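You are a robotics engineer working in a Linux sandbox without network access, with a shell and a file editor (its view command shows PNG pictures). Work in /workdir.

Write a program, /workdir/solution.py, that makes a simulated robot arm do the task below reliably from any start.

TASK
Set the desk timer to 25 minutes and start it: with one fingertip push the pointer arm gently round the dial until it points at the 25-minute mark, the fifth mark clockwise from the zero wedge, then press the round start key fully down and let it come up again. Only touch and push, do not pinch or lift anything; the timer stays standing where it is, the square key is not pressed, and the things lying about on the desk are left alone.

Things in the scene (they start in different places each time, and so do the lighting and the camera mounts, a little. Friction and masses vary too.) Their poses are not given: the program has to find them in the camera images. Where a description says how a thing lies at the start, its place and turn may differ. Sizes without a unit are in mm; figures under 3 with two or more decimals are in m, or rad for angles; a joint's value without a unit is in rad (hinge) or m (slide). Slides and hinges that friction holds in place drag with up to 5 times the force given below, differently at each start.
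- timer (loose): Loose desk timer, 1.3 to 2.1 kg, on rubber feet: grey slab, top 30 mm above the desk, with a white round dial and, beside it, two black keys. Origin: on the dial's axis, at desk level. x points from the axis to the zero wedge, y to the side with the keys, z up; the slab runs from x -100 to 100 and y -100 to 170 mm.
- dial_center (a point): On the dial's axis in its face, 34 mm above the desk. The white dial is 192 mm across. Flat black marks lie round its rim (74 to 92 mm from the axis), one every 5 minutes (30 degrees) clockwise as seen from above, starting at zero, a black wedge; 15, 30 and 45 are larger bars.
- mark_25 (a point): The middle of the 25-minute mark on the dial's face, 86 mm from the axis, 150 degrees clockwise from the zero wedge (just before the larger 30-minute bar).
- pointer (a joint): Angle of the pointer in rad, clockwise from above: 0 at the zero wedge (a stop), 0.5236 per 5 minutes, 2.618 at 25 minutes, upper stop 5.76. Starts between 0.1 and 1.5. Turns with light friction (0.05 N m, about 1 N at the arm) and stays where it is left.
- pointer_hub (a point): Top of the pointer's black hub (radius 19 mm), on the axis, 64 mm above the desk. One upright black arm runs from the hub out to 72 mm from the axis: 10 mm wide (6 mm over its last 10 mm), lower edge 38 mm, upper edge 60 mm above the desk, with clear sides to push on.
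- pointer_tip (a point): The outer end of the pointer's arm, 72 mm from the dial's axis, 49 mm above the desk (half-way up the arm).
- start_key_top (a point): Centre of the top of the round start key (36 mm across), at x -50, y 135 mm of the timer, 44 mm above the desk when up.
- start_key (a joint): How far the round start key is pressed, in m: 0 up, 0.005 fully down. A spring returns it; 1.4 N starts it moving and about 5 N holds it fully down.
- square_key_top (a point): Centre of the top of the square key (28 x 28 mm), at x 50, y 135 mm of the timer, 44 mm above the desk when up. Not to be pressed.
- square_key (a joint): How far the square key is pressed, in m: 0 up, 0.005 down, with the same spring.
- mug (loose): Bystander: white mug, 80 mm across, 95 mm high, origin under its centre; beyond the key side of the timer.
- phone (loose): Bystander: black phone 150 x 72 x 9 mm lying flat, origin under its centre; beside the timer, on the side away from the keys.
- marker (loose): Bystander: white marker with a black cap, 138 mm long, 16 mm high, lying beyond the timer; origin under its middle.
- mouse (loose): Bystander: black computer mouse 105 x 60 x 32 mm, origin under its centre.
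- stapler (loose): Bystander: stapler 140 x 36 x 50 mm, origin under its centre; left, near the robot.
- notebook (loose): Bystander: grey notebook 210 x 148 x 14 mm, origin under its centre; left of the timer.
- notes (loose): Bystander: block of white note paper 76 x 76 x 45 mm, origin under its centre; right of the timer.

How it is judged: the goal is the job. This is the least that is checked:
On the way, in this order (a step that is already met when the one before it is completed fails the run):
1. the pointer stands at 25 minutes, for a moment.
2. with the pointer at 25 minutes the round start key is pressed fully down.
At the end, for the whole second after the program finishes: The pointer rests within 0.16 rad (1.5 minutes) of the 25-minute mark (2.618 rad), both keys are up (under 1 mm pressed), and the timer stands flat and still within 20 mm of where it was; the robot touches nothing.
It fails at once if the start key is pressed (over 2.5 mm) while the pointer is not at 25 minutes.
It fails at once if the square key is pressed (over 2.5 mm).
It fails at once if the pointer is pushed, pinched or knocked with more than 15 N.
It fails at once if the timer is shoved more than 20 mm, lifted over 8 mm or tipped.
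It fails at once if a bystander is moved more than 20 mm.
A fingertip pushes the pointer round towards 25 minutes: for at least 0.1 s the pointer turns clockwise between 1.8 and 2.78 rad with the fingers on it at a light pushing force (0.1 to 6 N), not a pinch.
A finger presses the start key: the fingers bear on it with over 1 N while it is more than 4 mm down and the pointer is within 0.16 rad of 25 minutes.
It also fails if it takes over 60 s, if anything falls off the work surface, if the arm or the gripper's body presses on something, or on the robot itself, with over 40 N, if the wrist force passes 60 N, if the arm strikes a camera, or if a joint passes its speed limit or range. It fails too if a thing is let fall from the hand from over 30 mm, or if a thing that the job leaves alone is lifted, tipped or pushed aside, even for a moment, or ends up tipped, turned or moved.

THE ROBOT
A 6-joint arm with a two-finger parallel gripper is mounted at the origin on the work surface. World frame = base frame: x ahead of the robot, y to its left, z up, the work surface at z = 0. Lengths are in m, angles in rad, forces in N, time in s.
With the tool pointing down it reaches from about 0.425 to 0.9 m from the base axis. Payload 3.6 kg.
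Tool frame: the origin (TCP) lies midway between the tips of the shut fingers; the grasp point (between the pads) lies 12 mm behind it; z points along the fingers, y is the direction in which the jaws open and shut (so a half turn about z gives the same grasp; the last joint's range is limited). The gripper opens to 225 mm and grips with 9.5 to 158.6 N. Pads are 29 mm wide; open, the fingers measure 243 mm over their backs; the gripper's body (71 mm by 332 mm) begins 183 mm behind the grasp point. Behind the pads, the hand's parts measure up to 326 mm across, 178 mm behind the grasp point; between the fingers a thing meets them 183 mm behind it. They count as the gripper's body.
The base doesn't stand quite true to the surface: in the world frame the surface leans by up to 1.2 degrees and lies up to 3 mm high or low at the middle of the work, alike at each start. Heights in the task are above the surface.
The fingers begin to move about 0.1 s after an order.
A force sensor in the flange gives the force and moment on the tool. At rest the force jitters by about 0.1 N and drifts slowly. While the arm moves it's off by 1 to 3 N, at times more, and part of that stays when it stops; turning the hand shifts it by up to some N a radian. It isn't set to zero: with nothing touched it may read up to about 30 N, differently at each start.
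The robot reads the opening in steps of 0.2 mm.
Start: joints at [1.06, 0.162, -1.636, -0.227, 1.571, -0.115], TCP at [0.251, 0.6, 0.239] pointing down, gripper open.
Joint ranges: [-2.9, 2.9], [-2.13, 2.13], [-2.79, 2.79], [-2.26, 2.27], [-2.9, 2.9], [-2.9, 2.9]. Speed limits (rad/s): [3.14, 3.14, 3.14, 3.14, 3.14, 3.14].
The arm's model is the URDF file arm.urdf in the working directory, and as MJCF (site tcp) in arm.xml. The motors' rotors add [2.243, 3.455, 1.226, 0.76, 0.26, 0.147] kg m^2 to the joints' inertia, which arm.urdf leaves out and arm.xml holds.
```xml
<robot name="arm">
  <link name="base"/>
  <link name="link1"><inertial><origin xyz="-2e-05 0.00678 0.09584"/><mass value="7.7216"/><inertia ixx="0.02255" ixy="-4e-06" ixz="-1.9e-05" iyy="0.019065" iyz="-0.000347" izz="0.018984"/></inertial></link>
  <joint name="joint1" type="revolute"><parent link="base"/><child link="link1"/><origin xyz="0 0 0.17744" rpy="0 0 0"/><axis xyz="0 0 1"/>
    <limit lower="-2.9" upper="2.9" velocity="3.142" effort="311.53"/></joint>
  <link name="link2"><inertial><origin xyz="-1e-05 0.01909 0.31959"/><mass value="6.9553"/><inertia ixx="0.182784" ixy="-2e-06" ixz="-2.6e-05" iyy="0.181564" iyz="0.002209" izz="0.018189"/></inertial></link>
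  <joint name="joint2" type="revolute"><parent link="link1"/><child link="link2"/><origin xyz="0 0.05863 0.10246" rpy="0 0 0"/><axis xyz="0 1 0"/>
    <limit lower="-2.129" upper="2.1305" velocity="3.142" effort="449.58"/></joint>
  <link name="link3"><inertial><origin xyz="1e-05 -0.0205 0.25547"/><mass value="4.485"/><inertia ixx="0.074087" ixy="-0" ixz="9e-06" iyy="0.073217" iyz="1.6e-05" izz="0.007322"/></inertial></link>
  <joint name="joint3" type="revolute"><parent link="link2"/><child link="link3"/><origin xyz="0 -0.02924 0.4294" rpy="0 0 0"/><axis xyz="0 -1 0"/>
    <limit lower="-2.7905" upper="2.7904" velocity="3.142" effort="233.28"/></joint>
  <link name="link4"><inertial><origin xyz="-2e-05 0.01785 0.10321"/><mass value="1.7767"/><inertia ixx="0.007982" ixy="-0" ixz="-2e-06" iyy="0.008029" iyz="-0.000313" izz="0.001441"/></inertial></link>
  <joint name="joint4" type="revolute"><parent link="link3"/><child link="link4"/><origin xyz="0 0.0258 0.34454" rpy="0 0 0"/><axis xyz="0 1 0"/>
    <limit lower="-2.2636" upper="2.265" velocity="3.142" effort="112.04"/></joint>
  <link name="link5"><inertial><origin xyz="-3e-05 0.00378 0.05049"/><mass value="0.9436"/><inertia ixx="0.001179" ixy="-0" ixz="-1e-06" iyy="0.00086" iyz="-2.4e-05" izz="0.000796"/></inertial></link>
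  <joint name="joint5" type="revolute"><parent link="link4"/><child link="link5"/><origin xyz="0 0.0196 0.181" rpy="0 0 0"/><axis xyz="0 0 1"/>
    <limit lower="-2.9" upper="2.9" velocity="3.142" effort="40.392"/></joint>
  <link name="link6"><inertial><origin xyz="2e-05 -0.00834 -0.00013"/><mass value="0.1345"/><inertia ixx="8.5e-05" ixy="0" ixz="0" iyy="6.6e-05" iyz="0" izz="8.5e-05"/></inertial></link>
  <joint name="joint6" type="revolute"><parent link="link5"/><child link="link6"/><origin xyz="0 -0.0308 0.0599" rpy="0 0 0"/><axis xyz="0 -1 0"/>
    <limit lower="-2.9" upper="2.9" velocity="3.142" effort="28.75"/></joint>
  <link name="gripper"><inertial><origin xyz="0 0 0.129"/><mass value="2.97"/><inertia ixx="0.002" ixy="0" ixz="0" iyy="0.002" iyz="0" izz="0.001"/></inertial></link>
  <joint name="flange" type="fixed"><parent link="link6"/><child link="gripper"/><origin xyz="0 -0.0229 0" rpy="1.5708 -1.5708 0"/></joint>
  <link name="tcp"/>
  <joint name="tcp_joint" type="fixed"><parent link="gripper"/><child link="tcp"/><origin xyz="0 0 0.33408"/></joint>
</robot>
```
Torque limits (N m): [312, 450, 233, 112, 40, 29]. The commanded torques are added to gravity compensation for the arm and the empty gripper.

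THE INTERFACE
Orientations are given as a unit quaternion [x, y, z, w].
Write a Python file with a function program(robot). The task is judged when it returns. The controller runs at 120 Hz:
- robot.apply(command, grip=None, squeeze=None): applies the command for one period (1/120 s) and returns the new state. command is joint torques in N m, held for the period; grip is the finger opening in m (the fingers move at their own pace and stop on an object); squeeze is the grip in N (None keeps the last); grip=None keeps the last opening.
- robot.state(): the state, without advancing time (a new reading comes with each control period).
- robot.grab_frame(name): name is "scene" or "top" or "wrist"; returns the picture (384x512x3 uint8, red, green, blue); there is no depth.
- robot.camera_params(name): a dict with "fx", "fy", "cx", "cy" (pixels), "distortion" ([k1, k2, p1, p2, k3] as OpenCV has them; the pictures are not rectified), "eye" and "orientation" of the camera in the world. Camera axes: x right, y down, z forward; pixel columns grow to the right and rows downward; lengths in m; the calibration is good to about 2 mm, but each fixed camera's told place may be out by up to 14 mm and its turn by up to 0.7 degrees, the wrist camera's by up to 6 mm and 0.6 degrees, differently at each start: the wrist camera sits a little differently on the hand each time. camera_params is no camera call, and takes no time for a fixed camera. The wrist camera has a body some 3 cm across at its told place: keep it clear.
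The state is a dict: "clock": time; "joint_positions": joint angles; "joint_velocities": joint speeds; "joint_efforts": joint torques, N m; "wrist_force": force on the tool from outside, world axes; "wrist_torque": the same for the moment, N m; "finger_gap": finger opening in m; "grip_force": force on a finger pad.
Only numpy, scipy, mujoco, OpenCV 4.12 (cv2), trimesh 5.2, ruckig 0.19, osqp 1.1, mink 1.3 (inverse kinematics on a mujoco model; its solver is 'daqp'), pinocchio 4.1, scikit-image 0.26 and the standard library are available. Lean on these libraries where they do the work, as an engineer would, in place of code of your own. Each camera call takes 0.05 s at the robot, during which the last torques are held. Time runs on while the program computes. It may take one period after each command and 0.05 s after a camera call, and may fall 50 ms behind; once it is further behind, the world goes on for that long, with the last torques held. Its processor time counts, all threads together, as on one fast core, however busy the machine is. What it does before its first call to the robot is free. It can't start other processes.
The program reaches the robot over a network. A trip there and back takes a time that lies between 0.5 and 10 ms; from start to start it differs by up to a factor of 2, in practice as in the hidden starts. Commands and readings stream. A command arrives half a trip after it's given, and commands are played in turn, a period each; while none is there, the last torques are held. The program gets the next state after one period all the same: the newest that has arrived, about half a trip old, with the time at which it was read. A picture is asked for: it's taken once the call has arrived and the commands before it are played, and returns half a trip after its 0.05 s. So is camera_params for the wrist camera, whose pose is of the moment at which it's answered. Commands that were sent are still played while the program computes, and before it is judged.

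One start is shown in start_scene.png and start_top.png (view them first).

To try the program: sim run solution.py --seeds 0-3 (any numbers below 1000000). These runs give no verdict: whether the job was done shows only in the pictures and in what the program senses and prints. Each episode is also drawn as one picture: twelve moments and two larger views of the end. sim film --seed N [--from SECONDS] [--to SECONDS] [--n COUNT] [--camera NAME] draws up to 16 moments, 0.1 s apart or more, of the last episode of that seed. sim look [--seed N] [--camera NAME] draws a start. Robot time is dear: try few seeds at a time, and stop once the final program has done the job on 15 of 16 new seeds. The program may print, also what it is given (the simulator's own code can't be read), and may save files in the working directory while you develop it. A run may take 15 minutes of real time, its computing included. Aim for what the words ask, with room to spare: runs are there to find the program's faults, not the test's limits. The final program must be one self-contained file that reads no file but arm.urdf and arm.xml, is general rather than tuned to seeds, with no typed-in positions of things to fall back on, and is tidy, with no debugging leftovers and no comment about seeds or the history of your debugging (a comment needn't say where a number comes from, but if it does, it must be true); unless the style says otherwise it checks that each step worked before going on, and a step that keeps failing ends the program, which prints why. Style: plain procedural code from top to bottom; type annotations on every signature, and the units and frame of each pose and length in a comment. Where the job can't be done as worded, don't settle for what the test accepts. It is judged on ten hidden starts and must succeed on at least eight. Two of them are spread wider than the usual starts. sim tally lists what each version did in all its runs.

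View /workdir/start_scene.png

View /workdir/start_top.png

```bash
cd /workdir; ls -la; cat arm.xml; sim --help; nproc
```

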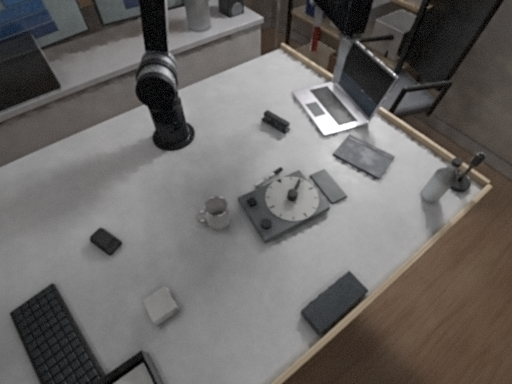

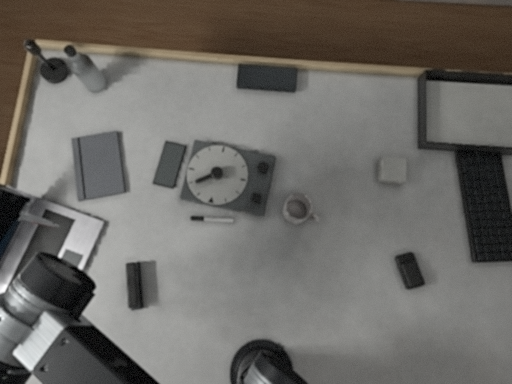

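```text
total 540
drwxr-xr-x  3 agent agent   4096 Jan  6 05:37 .
drwxr-xr-x 23 root  root    4096 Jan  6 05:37 ..
-rw-r--r--  1 agent agent   3061 Jan  1  1970 arm.urdf
-rw-r--r--  1 agent agent   2094 Jan  1  1970 arm.xml
drwxr-xr-x  2 agent agent   4096 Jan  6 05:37 pics
-rw-r--r--  1 agent agent 270964 Jan  1  1970 start_scene.png
-rw-r--r--  1 agent agent 255787 Jan  1  1970 start_top.png
<mujoco model="arm">
  <compiler angle="radian" eulerseq="XYZ"/>
  <worldbody>
    <body name="link1" pos="0 0 0.17744" euler="0 0 0">
      <joint name="joint1" axis="0 0 1" range="-2.9 2.9" armature="2.24"/>
      <inertial pos="-2e-05 0.00678 0.09584" mass="7.7216" fullinertia="0.02255 0.019065 0.018984 -4e-06 -1.9e-05 -0.000347"/>
      <body name="link2" pos="0 0.05863 0.10246" euler="0 0 0">
        <joint name="joint2" axis="0 1 0" range="-2.129 2.1305" armature="3.46"/>
        <inertial pos="-1e-05 0.01909 0.31959" mass="6.9553" fullinertia="0.182784 0.181564 0.018189 -2e-06 -2.6e-05 0.002209"/>
        <body name="link3" pos="0 -0.02924 0.4294" euler="0 0 0">
          <joint name="joint3" axis="0 -1 0" range="-2.7905 2.7904" armature="1.23"/>
          <inertial pos="1e-05 -0.0205 0.25547" mass="4.485" fullinertia="0.074087 0.073217 0.007322 -0 9e-06 1.6e-05"/>
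          <body name="link4" pos="0 0.0258 0.34454" euler="0 0 0">
            <joint name="joint4" axis="0 1 0" range="-2.2636 2.265" armature="0.76"/>
            <inertial pos="-2e-05 0.01785 0.10321" mass="1.7767" fullinertia="0.007982 0.008029 0.001441 -0 -2e-06 -0.000313"/>
            <body name="link5" pos="0 0.0196 0.181" euler="0 0 0">
              <joint name="joint5" axis="0 0 1" range="-2.9 2.9" armature="0.26"/>
              <inertial pos="-3e-05 0.00378 0.05049" mass="0.9436" fullinertia="0.001179 0.00086 0.000796 -0 -1e-06 -2.4e-05"/>
              <body name="link6" pos="0 -0.0308 0.0599" euler="0 0 0">
                <joint name="joint6" axis="0 -1 0" range="-2.9 2.9" armature="0.147"/>
                <inertial pos="2e-05 -0.00834 -0.00013" mass="0.1345" fullinertia="8.5e-05 6.6e-05 8.5e-05 0 0 0"/>
                <body name="gripper" pos="0 -0.0229 0" euler="1.5708 -1.5708 0">
                  <inertial pos="0 0 0.129" mass="2.97" diaginertia="0.002 0.002 0.001"/>
                  <site name="tcp" pos="0 0 0.33408"/>
                </body>
              </body>
            </body>
          </body>
        </body>
      </body>
    </body>
  </worldbody>
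</mujoco>usage: sim [-h] {run,look,film,tally} ...

positional arguments:
  {run,look,film,tally}

options:
  -h, --help            show this help message and exit
4
```

```bash
cd /workdir; for c in run look film tally; do sim $c --help; done; sim look --seed 1 --camera wrist; sim look --seed 1 --camera top; sim look --seed 2 --camera top; sim look --seed 3 --camera top; ls pics
```

```text
usage: sim run [-h] [--seeds SEEDS] [--film] program

positional arguments:
  program

options:
  -h, --help     show this help message and exit
  --seeds SEEDS
  --film
usage: sim look [-h] [--seed SEED] [--camera CAMERA]

options:
  -h, --help       show this help message and exit
  --seed SEED
  --camera CAMERA
usage: sim film [-h] [--seed SEED] [--from START] [--to STOP] [--n N]
                [--camera CAMERA]

options:
  -h, --help       show this help message and exit
  --seed SEED
  --from START
  --to STOP
  --n N
  --camera CAMERA
usage: sim tally [-h] [program]

positional arguments:
  program

options:
  -h, --help  show this help message and exit
picture: /workdir/pics/look_1.png
picture: /workdir/pics/look_2.png
picture: /workdir/pics/look_3.png
picture: /workdir/pics/look_4.png
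look_1.png
look_2.png
look_3.png
look_4.png
```

```bash
cd /workdir; for s in 4 5 6 7 8; do sim look --seed $s --camera top; done; python3 -c "
import cv2,numpy as np
im=[cv2.imread(f'pics/look_{i}.png') for i in range(1,10)]
print([i.shape for i in im])
im=[cv2.resize(i,(512,384)) for i in im]
cv2.imwrite('m.png',np.vstack([np.hstack(im[i:i+3]) for i in (0,3,6)]))"
```

View /workdir/m.png

```text
picture: /workdir/pics/look_5.png
picture: /workdir/pics/look_6.png
picture: /workdir/pics/look_7.png
picture: /workdir/pics/look_8.png
picture: /workdir/pics/look_9.png
[(384, 512, 3), (384, 512, 3), (384, 512, 3), (384, 512, 3), (384, 512, 3), (384, 512, 3), (384, 512, 3), (384, 512, 3), (384, 512, 3)]
```

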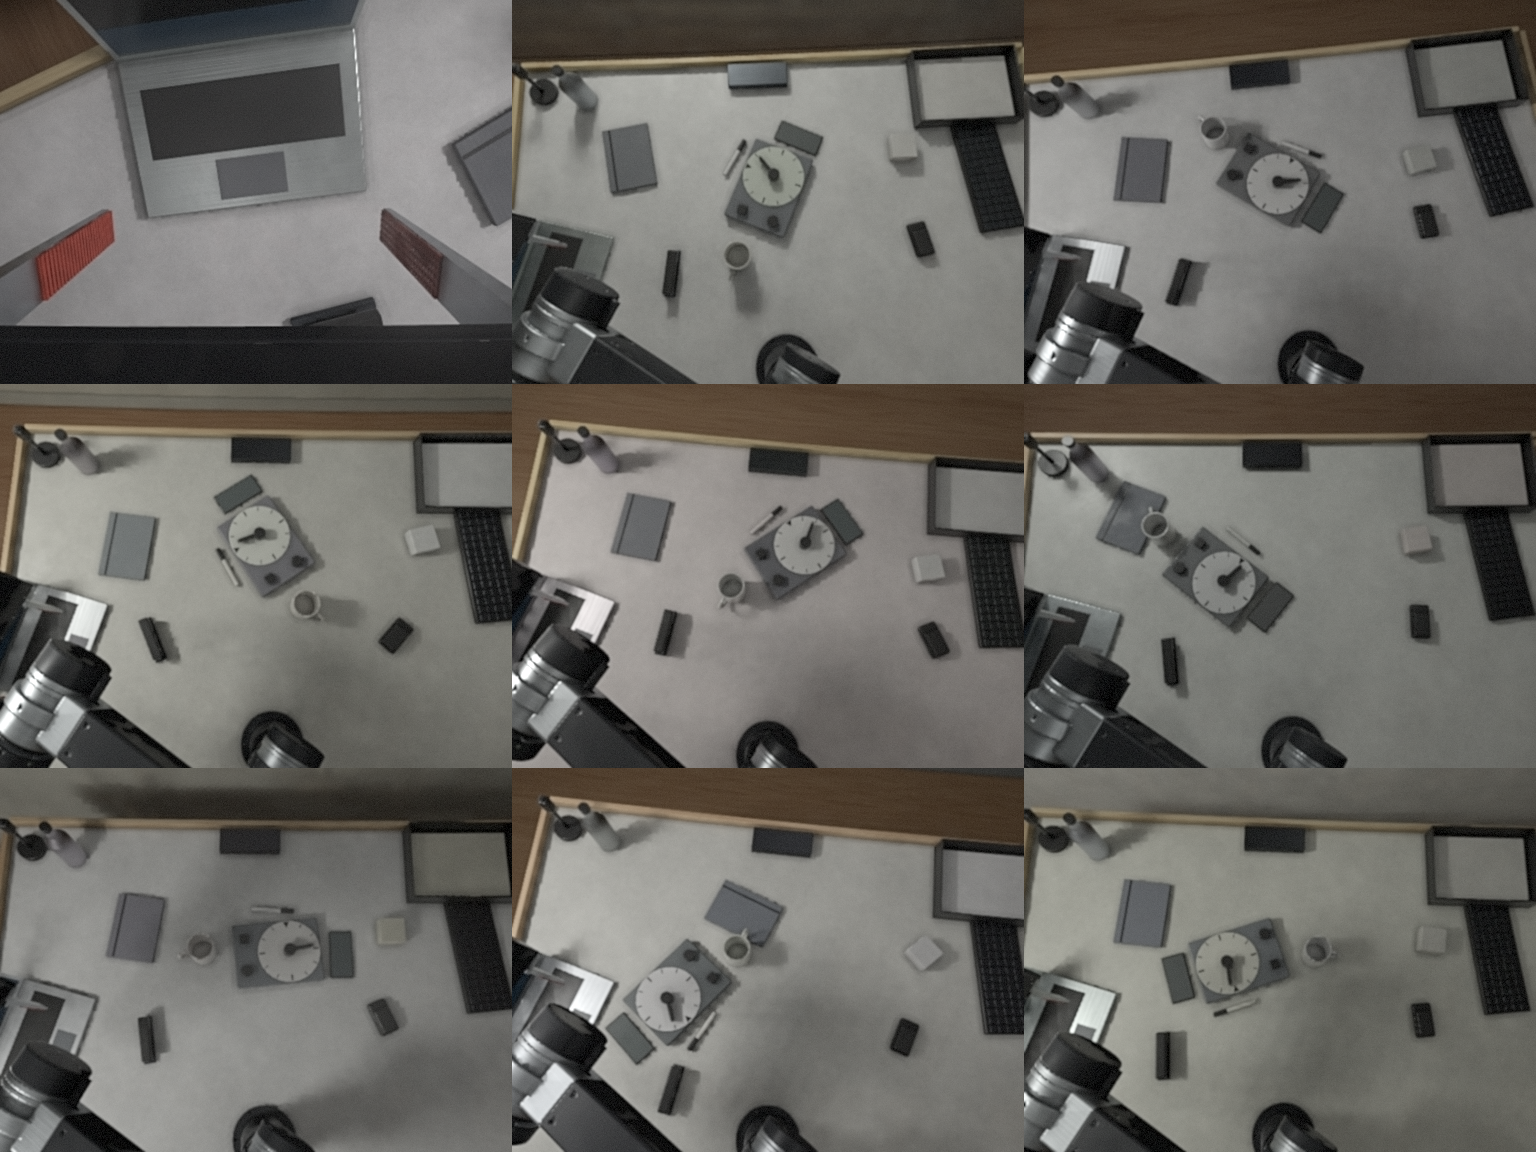

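```bash
cd /workdir; mkdir -p dev; cat > dev/base.py <<'E'
import numpy as np, mujoco, cv2, pickle, time
from scipy.spatial.transform import Rotation as Rot
M=mujoco.MjModel.from_xml_path('arm.xml'); D=mujoco.MjData(M); DT=1/120
def fk(q):
    D.qpos[:]=q; mujoco.mj_kinematics(M,D); mujoco.mj_comPos(M,D)
    J=np.zeros((6,6)); mujoco.mj_jacSite(M,D,J[:3],J[3:],0)
    return D.site_xpos[0].copy(),D.site_xmat[0].reshape(3,3).copy(),J
def down(y): return Rot.from_euler('z',y).as_matrix()@np.diag([1,-1,-1.])
def ik(p,R,q):
    q=q.copy()
    for _ in range(60):
        a,b,J=fk(q); e=np.r_[p-a,Rot.from_matrix(R@b.T).as_rotvec()]
        if np.abs(e).max()<1e-6: break
        d=np.linalg.solve(J.T@J+1e-6*np.eye(6),J.T@e); q+=d*min(1,.3/np.abs(d).max())
    return q
E
cat dev/base.py > dev/p1.py; cat >> dev/p1.py <<'E'
def program(robot):
    out={'log':[],'v':[]}
    s=robot.state(); q=np.array(s['joint_positions']); I=np.zeros(6)
    for n in('top','scene','wrist'):
        out[n]=(robot.grab_frame(n),robot.camera_params(n)); print(n,out[n][1])
    p,R,_=fk(q); c=out['wrist'][1]
    print(p,R, R.T@(np.array(c['eye'])-p), R.T@Rot.from_quat(c['orientation']).as_matrix())
    w=22.
    def move(q0,q1,T,hold,grip):
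        nonlocal s,I
        for k in range(int((T+hold)/DT)):
            u=min(1,k*DT/T); d=q1-q0
            qd=q0+d*(10*u**3-15*u**4+6*u**5); vd=d*(30*u**2-60*u**3+30*u**4)/T; ad=d*(60*u-180*u**2+120*u**3)/T**2
            qq=np.array(s['joint_positions']); v=np.array(s['joint_velocities'])
            D.qpos[:]=qq; mujoco.mj_forward(M,D); H=np.zeros((6,6)); mujoco.mj_fullM(M,D,H) if False else None
            for i in range(6):
                r=np.zeros(6); mujoco.mj_mulM(M,D,r,np.eye(6)[i]); H[i]=r
            e=qd-qq; I+=H@(e*w*w*4*DT)
            tau=H@(ad+w*w*e+1.6*w*(vd-v))+I
            s=robot.apply(tau,grip=grip)
            out['log'].append(np.r_[s['clock'],qd,qq,v,tau,s['wrist_force'],s['finger_gap'],I])
    for (p,y,g) in [((.55,.1,.2),0,.225),((.55,.1,.2),0,0.0),((.55,.1,.2),1.57,.08)]:
        q1=ik(np.array(p),down(y+np.pi*(R[0,0]<0)*0),q); print(q1)
        move(q,q1,2.0,.6,g); q=q1
        out['v'].append((robot.grab_frame('wrist'),robot.camera_params('wrist'),robot.state(),robot.grab_frame('scene')))
    pickle.dump(out,open('dev/p1_%d.pkl'%(int(out['top'][0].sum())%1000),'wb'))
E
python3 -c "
exec(open('dev/base.py').read())
print(mujoco.__version__, mujoco.mj_fullM.__doc__)
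q=np.array([1.06, 0.162, -1.636, -0.227, 1.571, -0.115]);print(fk(q)[:2])
for y in (-3,-2,-1,0,1,1.57,2,3): print(y,ik(np.array([.55,.1,.2]),down(y),q).round(2))
"
```

```text
3.10.0 mj_fullM(m: mujoco._structs.MjModel, d: mujoco._structs.MjData, dst: typing.Annotated[numpy.typing.NDArray[numpy.float64], "[m, n]", "flags.writeable", "flags.c_contiguous"]) -> None

Convert sparse inertia matrix into full (i.e. dense) matrix.

(array([0.25038313, 0.59993873, 0.23823968]), array([[ 3.85546457e-01,  9.22688382e-01, -2.80634801e-04],
       [ 9.22688408e-01, -3.85546491e-01, -7.66890977e-05],
       [-1.78957902e-04, -2.29371267e-04, -9.99999958e-01]]))
-3 [ 0.05 -0.02 -1.95 -0.36  1.57 -3.24]
-2 [ 0.05 -0.02 -1.95 -0.36  1.57 -4.24]
-1 [ 0.05 -0.02 -1.95 -0.36  1.57  1.05]
0 [ 0.05 -0.02 -1.95 -0.36  1.57  0.05]
1 [ 0.05 -0.02 -1.95 -0.36  1.57 -0.95]
1.57 [ 0.05 -0.02 -1.95 -0.36  1.57 -1.52]
2 [ 0.05 -0.02 -1.95 -0.36  1.57 -1.95]
3 [ 0.05 -0.02 -1.95 -0.36  1.57 -2.95]
```

```bash
cd /workdir; sim run dev/p1.py --seeds 1; ls dev
```

```text
seed 1: ran (9.63 s)
  peaks (forces smoothed over 0.04 s; joint_speed as a share of its limit): {'wrist_N': 11.73, 'joint_speed': 0.47}
  printed:
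    top {'fx': 386.7277308172888, 'fy': 386.7277308172888, 'cx': 249.63170564890203, 'cy': 193.19309977803394, 'distortion': array([0.03891672, 0.        , 0.        , 0.        , 0.        ]), 'eye': array([0.2515558 , 0.0749007 , 1.20386458]), 'orientation': array([-0.68859157,  0.71759422, -0.07359311,  0.07405571])}
    scene {'fx': 297.47818579388155, 'fy': 297.47818579388155, 'cx': 254.1688382476549, 'cy': 192.4374895051952, 'distortion': array([-0.04619882,  0.        ,  0.        ,  0.        ,  0.        ]), 'eye': array([ 0.95999812, -0.2831937 ,  0.88027794]), 'orientation': array([ 0.85216832,  0.42644353, -0.13391107, -0.27207148])}
    wrist {'fx': 362.2174147991854, 'fy': 362.2174147991854, 'cx': 261.29002833892775, 'cy': 192.95586044930272, 'distortion': array([-0.02602648,  0.        ,  0.        ,  0.        ,  0.        ]), 'eye': array([0.2935157 , 0.67941934, 0.53181604]), 'orientation': array([ 0.97455734, -0.19523549, -0.02188533,  0.10789868])}
    [0.25045117 0.59949849 0.23800879] [[ 3.85549596e-01  9.22686993e-01 -4.72179693e-04]
     [ 9.22686622e-01 -3.85549868e-01 -8.35039301e-04]
     [-9.52528720e-04 -1.13724821e-04 -9.99999540e-01]] [ 0.09006555  0.0088882  -0.29389418] [[ 3.15383912e-04 -9.75965884e-01 -2.17923139e-01]
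     [ 9.99999866e-01  3.97521035e-04 -3.33067423e-04]
     [ 4.11691474e-04 -2.17923005e-01  9.75965878e-01]]
    [ 0.04566281 -0.02176554 -1.95270367 -0.36014164  1.57079266  0.04565914]
    [ 0.04566281 -0.02176554 -1.95270367 -0.36014164  1.57079266  0.04565914]
    [ 0.04566298 -0.02176496 -1.95270587 -0.36014828  1.57079612 -1.52434062]
seed 1 drawn, picture: /workdir/pics/film_1_1.png
1 run
base.py
p1.py
p1_943.pkl
```

```bash
cd /workdir; cat > dev/a.py <<'E'
import pickle,numpy as np,cv2,sys
import matplotlib
E
python3 dev/a.py; python3 -c "
import pickle,numpy as np,cv2
np.set_printoptions(precision=4,suppress=True,linewidth=200)
o=pickle.load(open('dev/p1_943.pkl','rb'));L=np.array(o['log'])
for r in L[::24]: print(round(r[0],2),(r[1:7]-r[7:13])*1000,r[29:35].round(1),r[25:29].round(3))
print(L[-40:,13:19].std(0),L[-40:,7:13].std(0),L[-40:,19:25].std(0), np.diff(L[:,0])[:20])
cv2.imwrite('m.png',np.vstack([np.hstack([v[0] for v in o['v']]),np.hstack([v[3] for v in o['v']])])[...,::-1])"
```

View /workdir/m.png

```text
0.18 [0. 0. 0. 0. 0. 0.] [0. 0. 0. 0. 0. 0.] [ 1.305 -8.393 -4.715  0.225]
0.38 [-4.8615 -1.5591 -2.7129 -1.1422 -0.0735  1.3827] [-3.7 -0.6 -0.5 -0.  -0.3  0. ] [-2.642 -7.049 -4.389  0.225]
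0.57 [ -3.1589  -8.6014 -14.2782  -7.7116  -0.0548   9.3273] [-11.  -10.4  -7.2  -0.4  -0.8   0.3] [ 0.508 -4.423 -1.518  0.225]
0.78 [ -1.4168  -3.8151  -8.5379 -12.2386  -0.0377  16.2601] [-14.3 -23.4 -14.7  -3.6  -1.1   1.2] [-1.37  -6.155 -7.667  0.225]
0.98 [-0.7979 -1.3463 -3.0745 -4.325  -0.0274  5.3487] [-16.  -28.1 -17.7  -5.9  -1.3   1.8] [ 1.374 -6.73  -4.463  0.225]
1.18 [-0.4535 -0.4562 -1.0648 -1.1458  0.0214  1.2746] [-16.9 -29.7 -18.9  -6.6  -1.4   1.9] [-3.047 -9.101 -0.472  0.225]
1.38 [-0.146  -0.0211 -0.0946 -0.2668  0.0303  0.0787] [-17.5 -30.2 -19.3  -6.8  -1.4   2. ] [ -2.55   -8.785 -12.093   0.225]
1.58 [ 0.2314  0.2309  0.4301  0.0593  0.0364 -0.4012] [-17.4 -29.9 -19.1  -6.8  -1.4   1.9] [-0.425 -9.819  3.208  0.225]
1.78 [ 0.5952  0.5488  0.81    0.3643  0.0648 -0.6132] [-16.7 -29.2 -18.5  -6.8  -1.3   1.9] [-10.478 -10.52  -11.213   0.225]
1.98 [ 0.7953  0.5388  1.0727  1.0411  0.0087 -0.5634] [-15.6 -28.3 -17.8  -6.7  -1.2   1.9] [-0.936 -9.965 -1.244  0.225]
2.17 [ 0.7575  0.9518  1.5325  1.7092 -0.0033 -0.338 ] [-14.4 -26.4 -16.9  -6.3  -1.1   1.9] [-5.63  -8.288 -4.094  0.225]
2.38 [ 0.7608  0.9691  1.5164  1.7269 -0.002  -0.3347] [-13.3 -24.3 -16.   -5.7  -1.    1.8] [-5.774 -8.146 -4.186  0.225]
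2.58 [ 0.7587  0.972   1.5086  1.7311 -0.0044 -0.3351] [-12.2 -22.3 -15.1  -5.2  -1.    1.8] [-5.876 -8.069 -4.197  0.225]
2.89 [ 0.7559  0.975   1.5081  1.7367 -0.001  -0.3373] [-11.1 -20.2 -14.2  -4.7  -0.9   1.8] [-5.996 -8.248 -4.084  0.225]
3.09 [ 0.7579  0.9747  1.5055  1.7364 -0.0015 -0.3366] [-10.  -18.2 -13.3  -4.2  -0.8   1.8] [-6.066 -7.685 -4.054  0.217]
3.29 [ 0.7578  0.977   1.5054  1.7363 -0.0021 -0.3347] [ -8.9 -16.1 -12.3  -3.7  -0.7   1.8] [-5.791 -7.624 -4.281  0.19 ]
3.49 [ 0.7562  0.9739  1.5056  1.7358 -0.0048 -0.336 ] [ -7.8 -14.1 -11.4  -3.2  -0.6   1.7] [-5.981 -7.933 -4.172  0.163]
3.69 [ 0.7574  0.9746  1.5042  1.737   0.0001 -0.337 ] [ -6.7 -12.  -10.5  -2.7  -0.5   1.7] [-6.025 -7.982 -4.09   0.136]
3.89 [ 0.7562  0.9729  1.5048  1.7353 -0.002  -0.3372] [ -5.6 -10.   -9.6  -2.2  -0.4   1.7] [-5.925 -7.916 -4.144  0.109]
4.09 [ 0.759   0.9739  1.5059  1.7367 -0.0004 -0.337 ] [-4.5 -7.9 -8.7 -1.7 -0.3  1.7] [-6.145 -7.564 -4.205  0.082]
4.29 [ 0.7575  0.9762  1.504   1.7363 -0.0014 -0.3375] [-3.4 -5.9 -7.8 -1.2 -0.3  1.7] [-6.119 -7.682 -4.257  0.055]
4.49 [ 0.7573  0.9765  1.5016  1.7393 -0.0043 -0.3366] [-2.3 -3.8 -6.9 -0.7 -0.2  1.6] [-6.094 -7.605 -4.258  0.028]
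4.69 [ 0.7569  0.9756  1.5027  1.7357  0.0003 -0.3375] [-1.2 -1.7 -6.  -0.1 -0.1  1.6] [-6.117 -8.106 -4.284  0.003]
4.89 [ 0.7571  0.9771  1.5051  1.7372 -0.0012 -0.3374] [-0.2  0.3 -5.1  0.4  0.   1.6] [-6.025 -7.78  -4.254  0.   ]
5.09 [ 0.7597  0.9758  1.5067  1.7358 -0.0031 -0.3373] [ 0.9  2.4 -4.2  0.9  0.1  1.6] [-6.111 -8.114 -4.132  0.   ]
5.29 [ 0.7575  0.9751  1.5049  1.7336 -0.0019 -0.3339] [ 2.   4.4 -3.3  1.4  0.2  1.6] [-6.267 -8.018 -4.18   0.   ]
5.62 [ 0.7581  0.9747  1.5038  1.7345 -0.0019 -0.3357] [ 3.1  6.5 -2.4  1.9  0.3  1.5] [-6.062 -8.074 -4.179  0.   ]
5.82 [  0.7575   0.9761   1.5052   1.7355  -0.0021 -13.7759] [ 4.3  8.5 -1.5  2.4  0.4  1.3] [-5.926 -8.363 -4.393  0.009]
6.02 [  0.7587   0.9746   1.5038   1.7325  -0.0027 -34.5986] [ 5.4 10.6 -0.6  2.9  0.5 -0.5] [-5.451 -8.224 -4.238  0.035]
6.22 [  0.7596   0.974    1.5045   1.7349  -0.0021 -15.9795] [ 6.5 12.6  0.3  3.4  0.5 -1.9] [-4.522 -8.438 -3.027  0.062]
6.42 [ 0.7594  0.9738  1.5039  1.7332 -0.0021 -7.616 ] [ 7.6 14.7  1.2  3.9  0.6 -2.5] [-2.529 -8.634 -3.432  0.08 ]
6.62 [ 0.7583  0.9754  1.5061  1.731   0.0008 -3.7464] [ 8.7 16.7  2.2  4.4  0.7 -2.9] [-1.023 -8.544 -4.358  0.08 ]
6.82 [ 0.7583  0.9775  1.5046  1.7308  0.0036 -0.5614] [ 9.8 18.8  3.1  4.9  0.8 -3. ] [ 0.886 -7.728 -5.261  0.08 ]
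7.02 [0.7573 0.9767 1.5042 1.7309 0.0036 2.5134] [10.9 20.8  4.   5.4  0.9 -2.9] [ 2.192 -7.577 -3.888  0.08 ]
7.22 [0.761  0.9776 1.5015 1.7296 0.0041 4.8303] [12.  22.9  4.9  6.   1.  -2.7] [ 2.81  -6.142 -4.051  0.08 ]
7.42 [0.7578 0.9762 1.5028 1.7294 0.002  5.7289] [13.1 24.9  5.8  6.5  1.1 -2.4] [ 2.689 -6.327 -3.837  0.08 ]
7.62 [0.7571 0.9765 1.5026 1.7303 0.0017 4.7592] [14.2 27.   6.7  7.   1.2 -2.1] [ 2.538 -5.712 -3.894  0.08 ]
7.82 [-0.6318  0.978   1.4912  1.6866  0.003   4.759 ] [14.2 29.1  7.6  7.5  1.2 -1.8] [ 3.718 -6.134 -1.622  0.08 ]
8.02 [-0.6373 -0.3324  1.5044 -0.5023 -0.0013  4.7572] [13.1 29.6  9.4  7.1  1.1 -1.5] [ 4.039 -6.215 -2.63   0.08 ]
[0.0013 0.0061 0.0013 0.0042 0.0012 0.0011] [0.     0.0004 0.     0.0001 0.     0.    ] [0.5374 1.478  1.139  0.3073 0.0424 0.1312] [0.0083 0.0084 0.0083 0.0083 0.0084 0.0083 0.0083 0.0084 0.0083 0.0083 0.0084 0.0083 0.0083 0.0084 0.0083 0.0083 0.0084 0.0083 0.0083 0.0084]
Traceback (most recent call last):
  File "/workdir/dev/a.py", line 2, in <module>
    import matplotlib
ModuleNotFoundError: No module named 'matplotlib'
```

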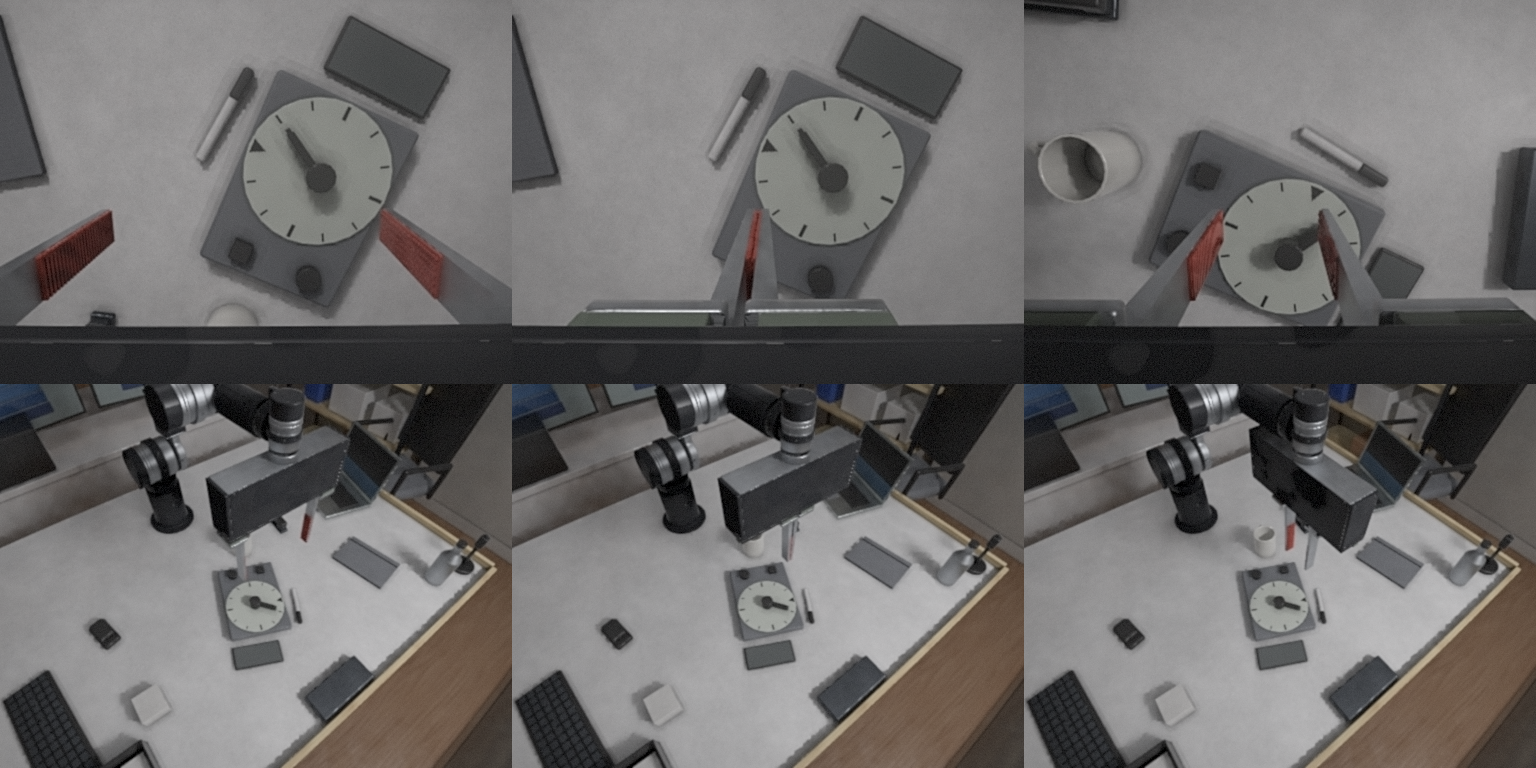

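```bash
cd /workdir; cat > dev/a.py <<'E'
exec(open('dev/base.py').read())
np.set_printoptions(precision=3,suppress=True,linewidth=200)
from scipy.signal import savgol_filter as sg
o=pickle.load(open('dev/p1_943.pkl','rb'));L=np.array(o['log'])
q=L[:,7:13];v=L[:,13:19];tau=L[:,19:25]
a=sg(v,15,2,deriv=1,delta=DT,axis=0);ts=sg(tau,15,2,axis=0)
M.opt.gravity[:]=0
for k in list(range(10,260,10))+list(range(640,900,20)):
    D.qpos[:]=q[k];D.qvel[:]=v[k];D.qacc[:]=a[k];mujoco.mj_inverse(M,D)
    print(k,v[k],ts[k-1]-D.qfrc_inverse)
for im,c,s,_ in o['v']:
    p,R,_=fk(np.array(s['joint_positions']))
    print(1000*R.T@(np.array(c['eye'])-p), Rot.from_matrix(R.T@Rot.from_quat(c['orientation']).as_matrix()).as_rotvec()*1000)
print(s)
q0=np.array([0.05,-0.02,-1.95,-0.36,1.57,0])
for r in (.3,.35,.4,.45,.6,.8,.9,.95):
  for z in (.04,.17): 
    qq=ik(np.array([r,0,z]),down(0),q0);print(r,z,qq,fk(qq)[0])
print(L[100:130,25:28]); print(L[100:130,13:19])
im=o['v'][1][0]; cv2.imwrite('m.png',cv2.resize(im[60:340,160:440,::-1],None,fx=4,fy=4,interpolation=cv2.INTER_CUBIC))
E
python3 dev/a.py
```

View /workdir/m.png

```text
10 [ 0.002  0.    -0.001  0.     0.002  0.   ] [-7.071 -0.743 -0.836 -0.069 -0.501  0.039]
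20 [-0.055 -0.     0.001  0.001 -0.001 -0.001] [-15.653  -4.793  -3.628  -0.271  -1.126   0.148]
30 [-0.19  -0.    -0.001 -0.     0.001 -0.001] [-14.512 -13.826  -9.813  -0.445  -1.097   0.393]
40 [-0.304  0.     0.001 -0.002 -0.     0.001] [-15.276 -27.672 -17.915  -1.208  -1.216   0.788]
50 [-0.423 -0.088 -0.135  0.    -0.001 -0.   ] [-16.238 -28.965 -17.242  -4.607  -1.292   1.395]
60 [-0.54  -0.129 -0.197 -0.03  -0.001 -0.001] [-16.912 -29.391 -17.978  -7.296  -1.349   2.091]
70 [-0.652 -0.141 -0.242 -0.123 -0.     0.158] [-17.776 -29.582 -18.405  -7.04   -1.41    1.968]
80 [-0.748 -0.149 -0.266 -0.143 -0.001  0.18 ] [-18.236 -29.584 -18.501  -7.178  -1.443   2.012]
90 [-0.832 -0.155 -0.286 -0.142  0.002  0.176] [-18.634 -30.012 -18.467  -7.259  -1.483   2.006]
100 [-0.898 -0.158 -0.303 -0.129  0.002  0.171] [-18.969 -29.867 -18.599  -7.253  -1.506   1.996]
110 [-0.935 -0.162 -0.316 -0.125 -0.     0.166] [-19.277 -30.15  -18.566  -7.254  -1.522   1.989]
120 [-0.95  -0.158 -0.32  -0.119  0.003  0.158] [-19.204 -29.534 -18.861  -7.144  -1.526   1.981]
130 [-0.935 -0.155 -0.313 -0.113  0.001  0.153] [-19.339 -29.104 -19.049  -7.017  -1.529   1.972]
140 [-0.898 -0.148 -0.296 -0.111  0.     0.146] [-18.93  -28.614 -19.296  -6.875  -1.49    1.956]
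150 [-0.836 -0.147 -0.263 -0.111 -0.001  0.136] [-18.628 -27.761 -19.425  -6.748  -1.458   1.946]
160 [-0.753 -0.148 -0.216 -0.117  0.     0.122] [-18.164 -27.301 -19.411  -6.602  -1.426   1.926]
170 [-0.648 -0.143 -0.171 -0.111  0.002  0.104] [-17.375 -27.533 -18.768  -6.721  -1.354   1.913]
180 [-0.535 -0.13  -0.126 -0.1   -0.001  0.086] [-16.659 -28.137 -17.846  -6.904  -1.295   1.896]
190 [-0.413 -0.101 -0.101 -0.075  0.001  0.068] [-15.844 -29.045 -16.777  -7.167  -1.243   1.878]
200 [-0.293 -0.059 -0.095 -0.039 -0.001  0.048] [-15.087 -29.424 -15.982  -7.256  -1.181   1.861]
210 [-0.184 -0.013 -0.089  0.002  0.001  0.027] [-14.149 -28.585 -16.037  -6.824  -1.127   1.847]
220 [-0.088  0.001 -0.07  -0.001 -0.001  0.014] [-13.754 -25.802 -15.978  -6.141  -1.081   1.842]
230 [-0.022 -0.002 -0.022  0.001  0.001  0.002] [-13.182 -24.448 -16.238  -5.813  -1.036   1.839]
240 [-0.001  0.001 -0.002 -0.    -0.    -0.   ] [-13.218 -23.864 -15.718  -5.646  -1.036   1.834]
250 [ 0.002  0.001 -0.001  0.002  0.001  0.001] [-12.763 -23.    -15.395  -5.436  -0.995   1.821]
640 [-0.     0.     0.002  0.001 -0.001 -0.003] [ 5.238 10.254 -0.664  2.841  0.444  0.622]
660 [ 0.002  0.    -0.001  0.     0.001 -0.268] [ 6.029 12.104  0.063  3.285  0.519 -2.273]
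680 [ 0.003 -0.002  0.001  0.     0.    -0.857] [ 7.007 13.979  0.765  3.704  0.59  -2.574]
700 [ 0.    -0.     0.001 -0.002  0.001 -1.154] [ 7.863 15.373  1.453  4.178  0.656 -2.826]
720 [-0.002  0.001 -0.    -0.001 -0.    -1.374] [ 8.95  17.247  2.278  4.547  0.741 -3.007]
740 [ 0.001 -0.001  0.001  0.     0.001 -1.479] [ 9.824 18.861  3.025  4.965  0.8   -3.086]
760 [ 0.     0.001 -0.     0.001  0.    -1.43 ] [10.78  20.542  3.685  5.408  0.895 -3.035]
780 [ 0.001  0.002  0.001  0.001 -0.002 -1.229] [11.681 22.387  4.531  5.828  0.971 -2.867]
800 [ 0.    -0.001  0.001 -0.001  0.    -0.909] [12.624 24.031  5.36   6.227  1.032 -2.593]
820 [ 0.001 -0.001  0.001  0.    -0.001 -0.535] [13.474 25.65   6.135  6.648  1.103 -2.277]
840 [ 0.001 -0.003  0.     0.002  0.    -0.186] [14.242 27.637  6.77   7.115  1.164 -1.996]
860 [-0.     0.001  0.002  0.     0.001  0.002] [15.301 29.064  7.641  7.485  1.252 -1.802]
880 [ 0.009  0.003 -0.001 -0.001  0.    -0.   ] [12.725 30.875  8.525  7.859  1.075 -1.573]
[  90.065    8.888 -293.899] [-172.168 -172.756 1563.547]
[  90.065    8.887 -293.901] [-172.169 -172.753 1563.548]
[  90.066    8.889 -293.902] [-172.167 -172.753 1563.548]
{'clock': 8.275, 'joint_positions': array([ 0.046, -0.021, -1.954, -0.36 ,  1.571, -1.529]), 'joint_velocities': array([ 0.001, -0.001, -0.   , -0.   ,  0.001, -0.001]), 'joint_efforts': array([ 10.893, -12.861,  54.728,  -5.749,   1.03 ,  -0.939]), 'wrist_force': array([ 3.117, -6.334, -3.49 ]), 'wrist_torque': array([-0.072, -0.018, -0.07 ]), 'grip_force': 0.0, 'finger_gap': 0.07997699999999999}
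0.3 0.04 [-0.252 -0.51  -2.8   -0.719  1.571 -0.252] [0.3  0.   0.04]
0.3 0.17 [-0.252 -0.751 -2.427 -0.105  1.571 -0.252] [0.3  0.   0.17]
0.35 0.04 [-0.215 -0.283 -2.729 -0.875  1.571 -0.215] [0.35 0.   0.04]
0.35 0.17 [-0.215 -0.575 -2.387 -0.242  1.571 -0.215] [ 0.35 -0.    0.17]
0.4 0.04 [-0.188 -0.119 -2.631 -0.941  1.571 -0.188] [0.4  0.   0.04]
0.4 0.17 [-0.188 -0.414 -2.326 -0.341  1.571 -0.188] [0.4  0.   0.17]
0.45 0.04 [-0.167  0.01  -2.517 -0.956  1.571 -0.167] [0.45 0.   0.04]
0.45 0.17 [-0.167 -0.268 -2.245 -0.406  1.571 -0.167] [ 0.45 -0.    0.17]
0.6 0.04 [-0.125  0.307 -2.125 -0.861  1.571 -0.125] [ 0.6  -0.    0.04]
0.6 0.17 [-0.125  0.102 -1.916 -0.448  1.571 -0.125] [ 0.6  -0.    0.17]
0.8 0.04 [-0.094  0.671 -1.478 -0.578  1.571 -0.094] [0.8  0.   0.04]
0.8 0.17 [-0.094  0.546 -1.287 -0.262  1.571 -0.094] [0.8  0.   0.17]
0.9 0.04 [-0.083  0.891 -1.043 -0.363  1.571 -0.083] [0.9  0.   0.04]
0.9 0.17 [-0.083  0.813 -0.808 -0.05   1.571 -0.083] [0.9  0.   0.17]
0.95 0.04 [-0.079  1.035 -0.745 -0.209  1.571 -0.079] [0.95 0.   0.04]
0.95 0.17 [-0.079  1.019 -0.398  0.154  1.571 -0.079] [0.95 0.   0.17]
[[ -0.743  -7.833   1.338]
 [ -1.364  -9.489  -3.61 ]
 [ -1.192  -7.255  -7.576]
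 [ -0.63   -7.905   1.832]
 [ -2.166  -9.239  -0.103]
 [ -2.4    -7.989  -6.91 ]
 [ -1.062  -7.511  -0.892]
 [ -2.779  -8.482   0.201]
 [ -2.987  -7.095  -7.641]
 [ -0.802  -6.747  -3.817]
 [ -2.204  -7.149   1.456]
 [ -3.933  -8.435  -6.658]
 [ -1.112  -6.821  -7.958]
 [ -0.952  -8.135   0.632]
 [ -3.144  -8.719  -4.549]
 [ -1.968  -7.712  -9.749]
 [ -0.862  -7.836  -1.714]
 [ -3.778  -9.572  -2.739]
 [ -3.192  -9.461 -11.582]
 [ -0.744  -8.871  -4.922]
 [ -3.047  -9.101  -0.472]
 [ -4.205  -9.202  -9.564]
 [  0.139  -8.171  -7.194]
 [  0.009  -8.842   1.814]
 [ -2.816  -8.999  -7.9  ]
 [ -0.436  -7.929  -9.135]
 [ -0.548  -8.383   2.412]
 [ -3.425  -9.058  -3.156]
 [ -1.738  -8.611 -11.352]
 [  1.142  -8.313   0.557]]
[[-0.898 -0.158 -0.303 -0.129  0.002  0.171]
 [-0.901 -0.164 -0.297 -0.139 -0.002  0.171]
 [-0.907 -0.181 -0.279 -0.149  0.001  0.167]
 [-0.911 -0.168 -0.303 -0.134 -0.     0.168]
 [-0.916 -0.162 -0.308 -0.133 -0.001  0.168]
 [-0.918 -0.182 -0.283 -0.15  -0.002  0.168]
 [-0.92  -0.171 -0.295 -0.139  0.001  0.165]
 [-0.926 -0.158 -0.314 -0.127 -0.001  0.166]
 [-0.93  -0.175 -0.289 -0.142 -0.002  0.167]
 [-0.929 -0.18  -0.29  -0.144 -0.     0.166]
 [-0.935 -0.162 -0.316 -0.125 -0.     0.166]
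 [-0.938 -0.173 -0.299 -0.137  0.     0.165]
 [-0.934 -0.184 -0.285 -0.147  0.001  0.164]
 [-0.939 -0.164 -0.313 -0.126 -0.     0.164]
 [-0.947 -0.166 -0.308 -0.128 -0.001  0.164]
 [-0.943 -0.188 -0.284 -0.148  0.001  0.166]
 [-0.943 -0.175 -0.302 -0.132  0.001  0.163]
 [-0.948 -0.161 -0.318 -0.123 -0.002  0.162]
 [-0.947 -0.186 -0.287 -0.146 -0.002  0.161]
 [-0.945 -0.18  -0.296 -0.137  0.001  0.159]
 [-0.95  -0.158 -0.32  -0.119  0.003  0.158]
 [-0.951 -0.177 -0.292 -0.138 -0.     0.161]
 [-0.946 -0.184 -0.284 -0.14   0.001  0.16 ]
 [-0.946 -0.162 -0.32  -0.115  0.     0.158]
 [-0.946 -0.172 -0.301 -0.13  -0.     0.159]
 [-0.942 -0.191 -0.279 -0.145 -0.     0.161]
 [-0.942 -0.164 -0.311 -0.118 -0.001  0.157]
 [-0.94  -0.159 -0.309 -0.121 -0.001  0.156]
 [-0.94  -0.189 -0.274 -0.146 -0.003  0.156]
 [-0.936 -0.172 -0.3   -0.124 -0.     0.153]]
```

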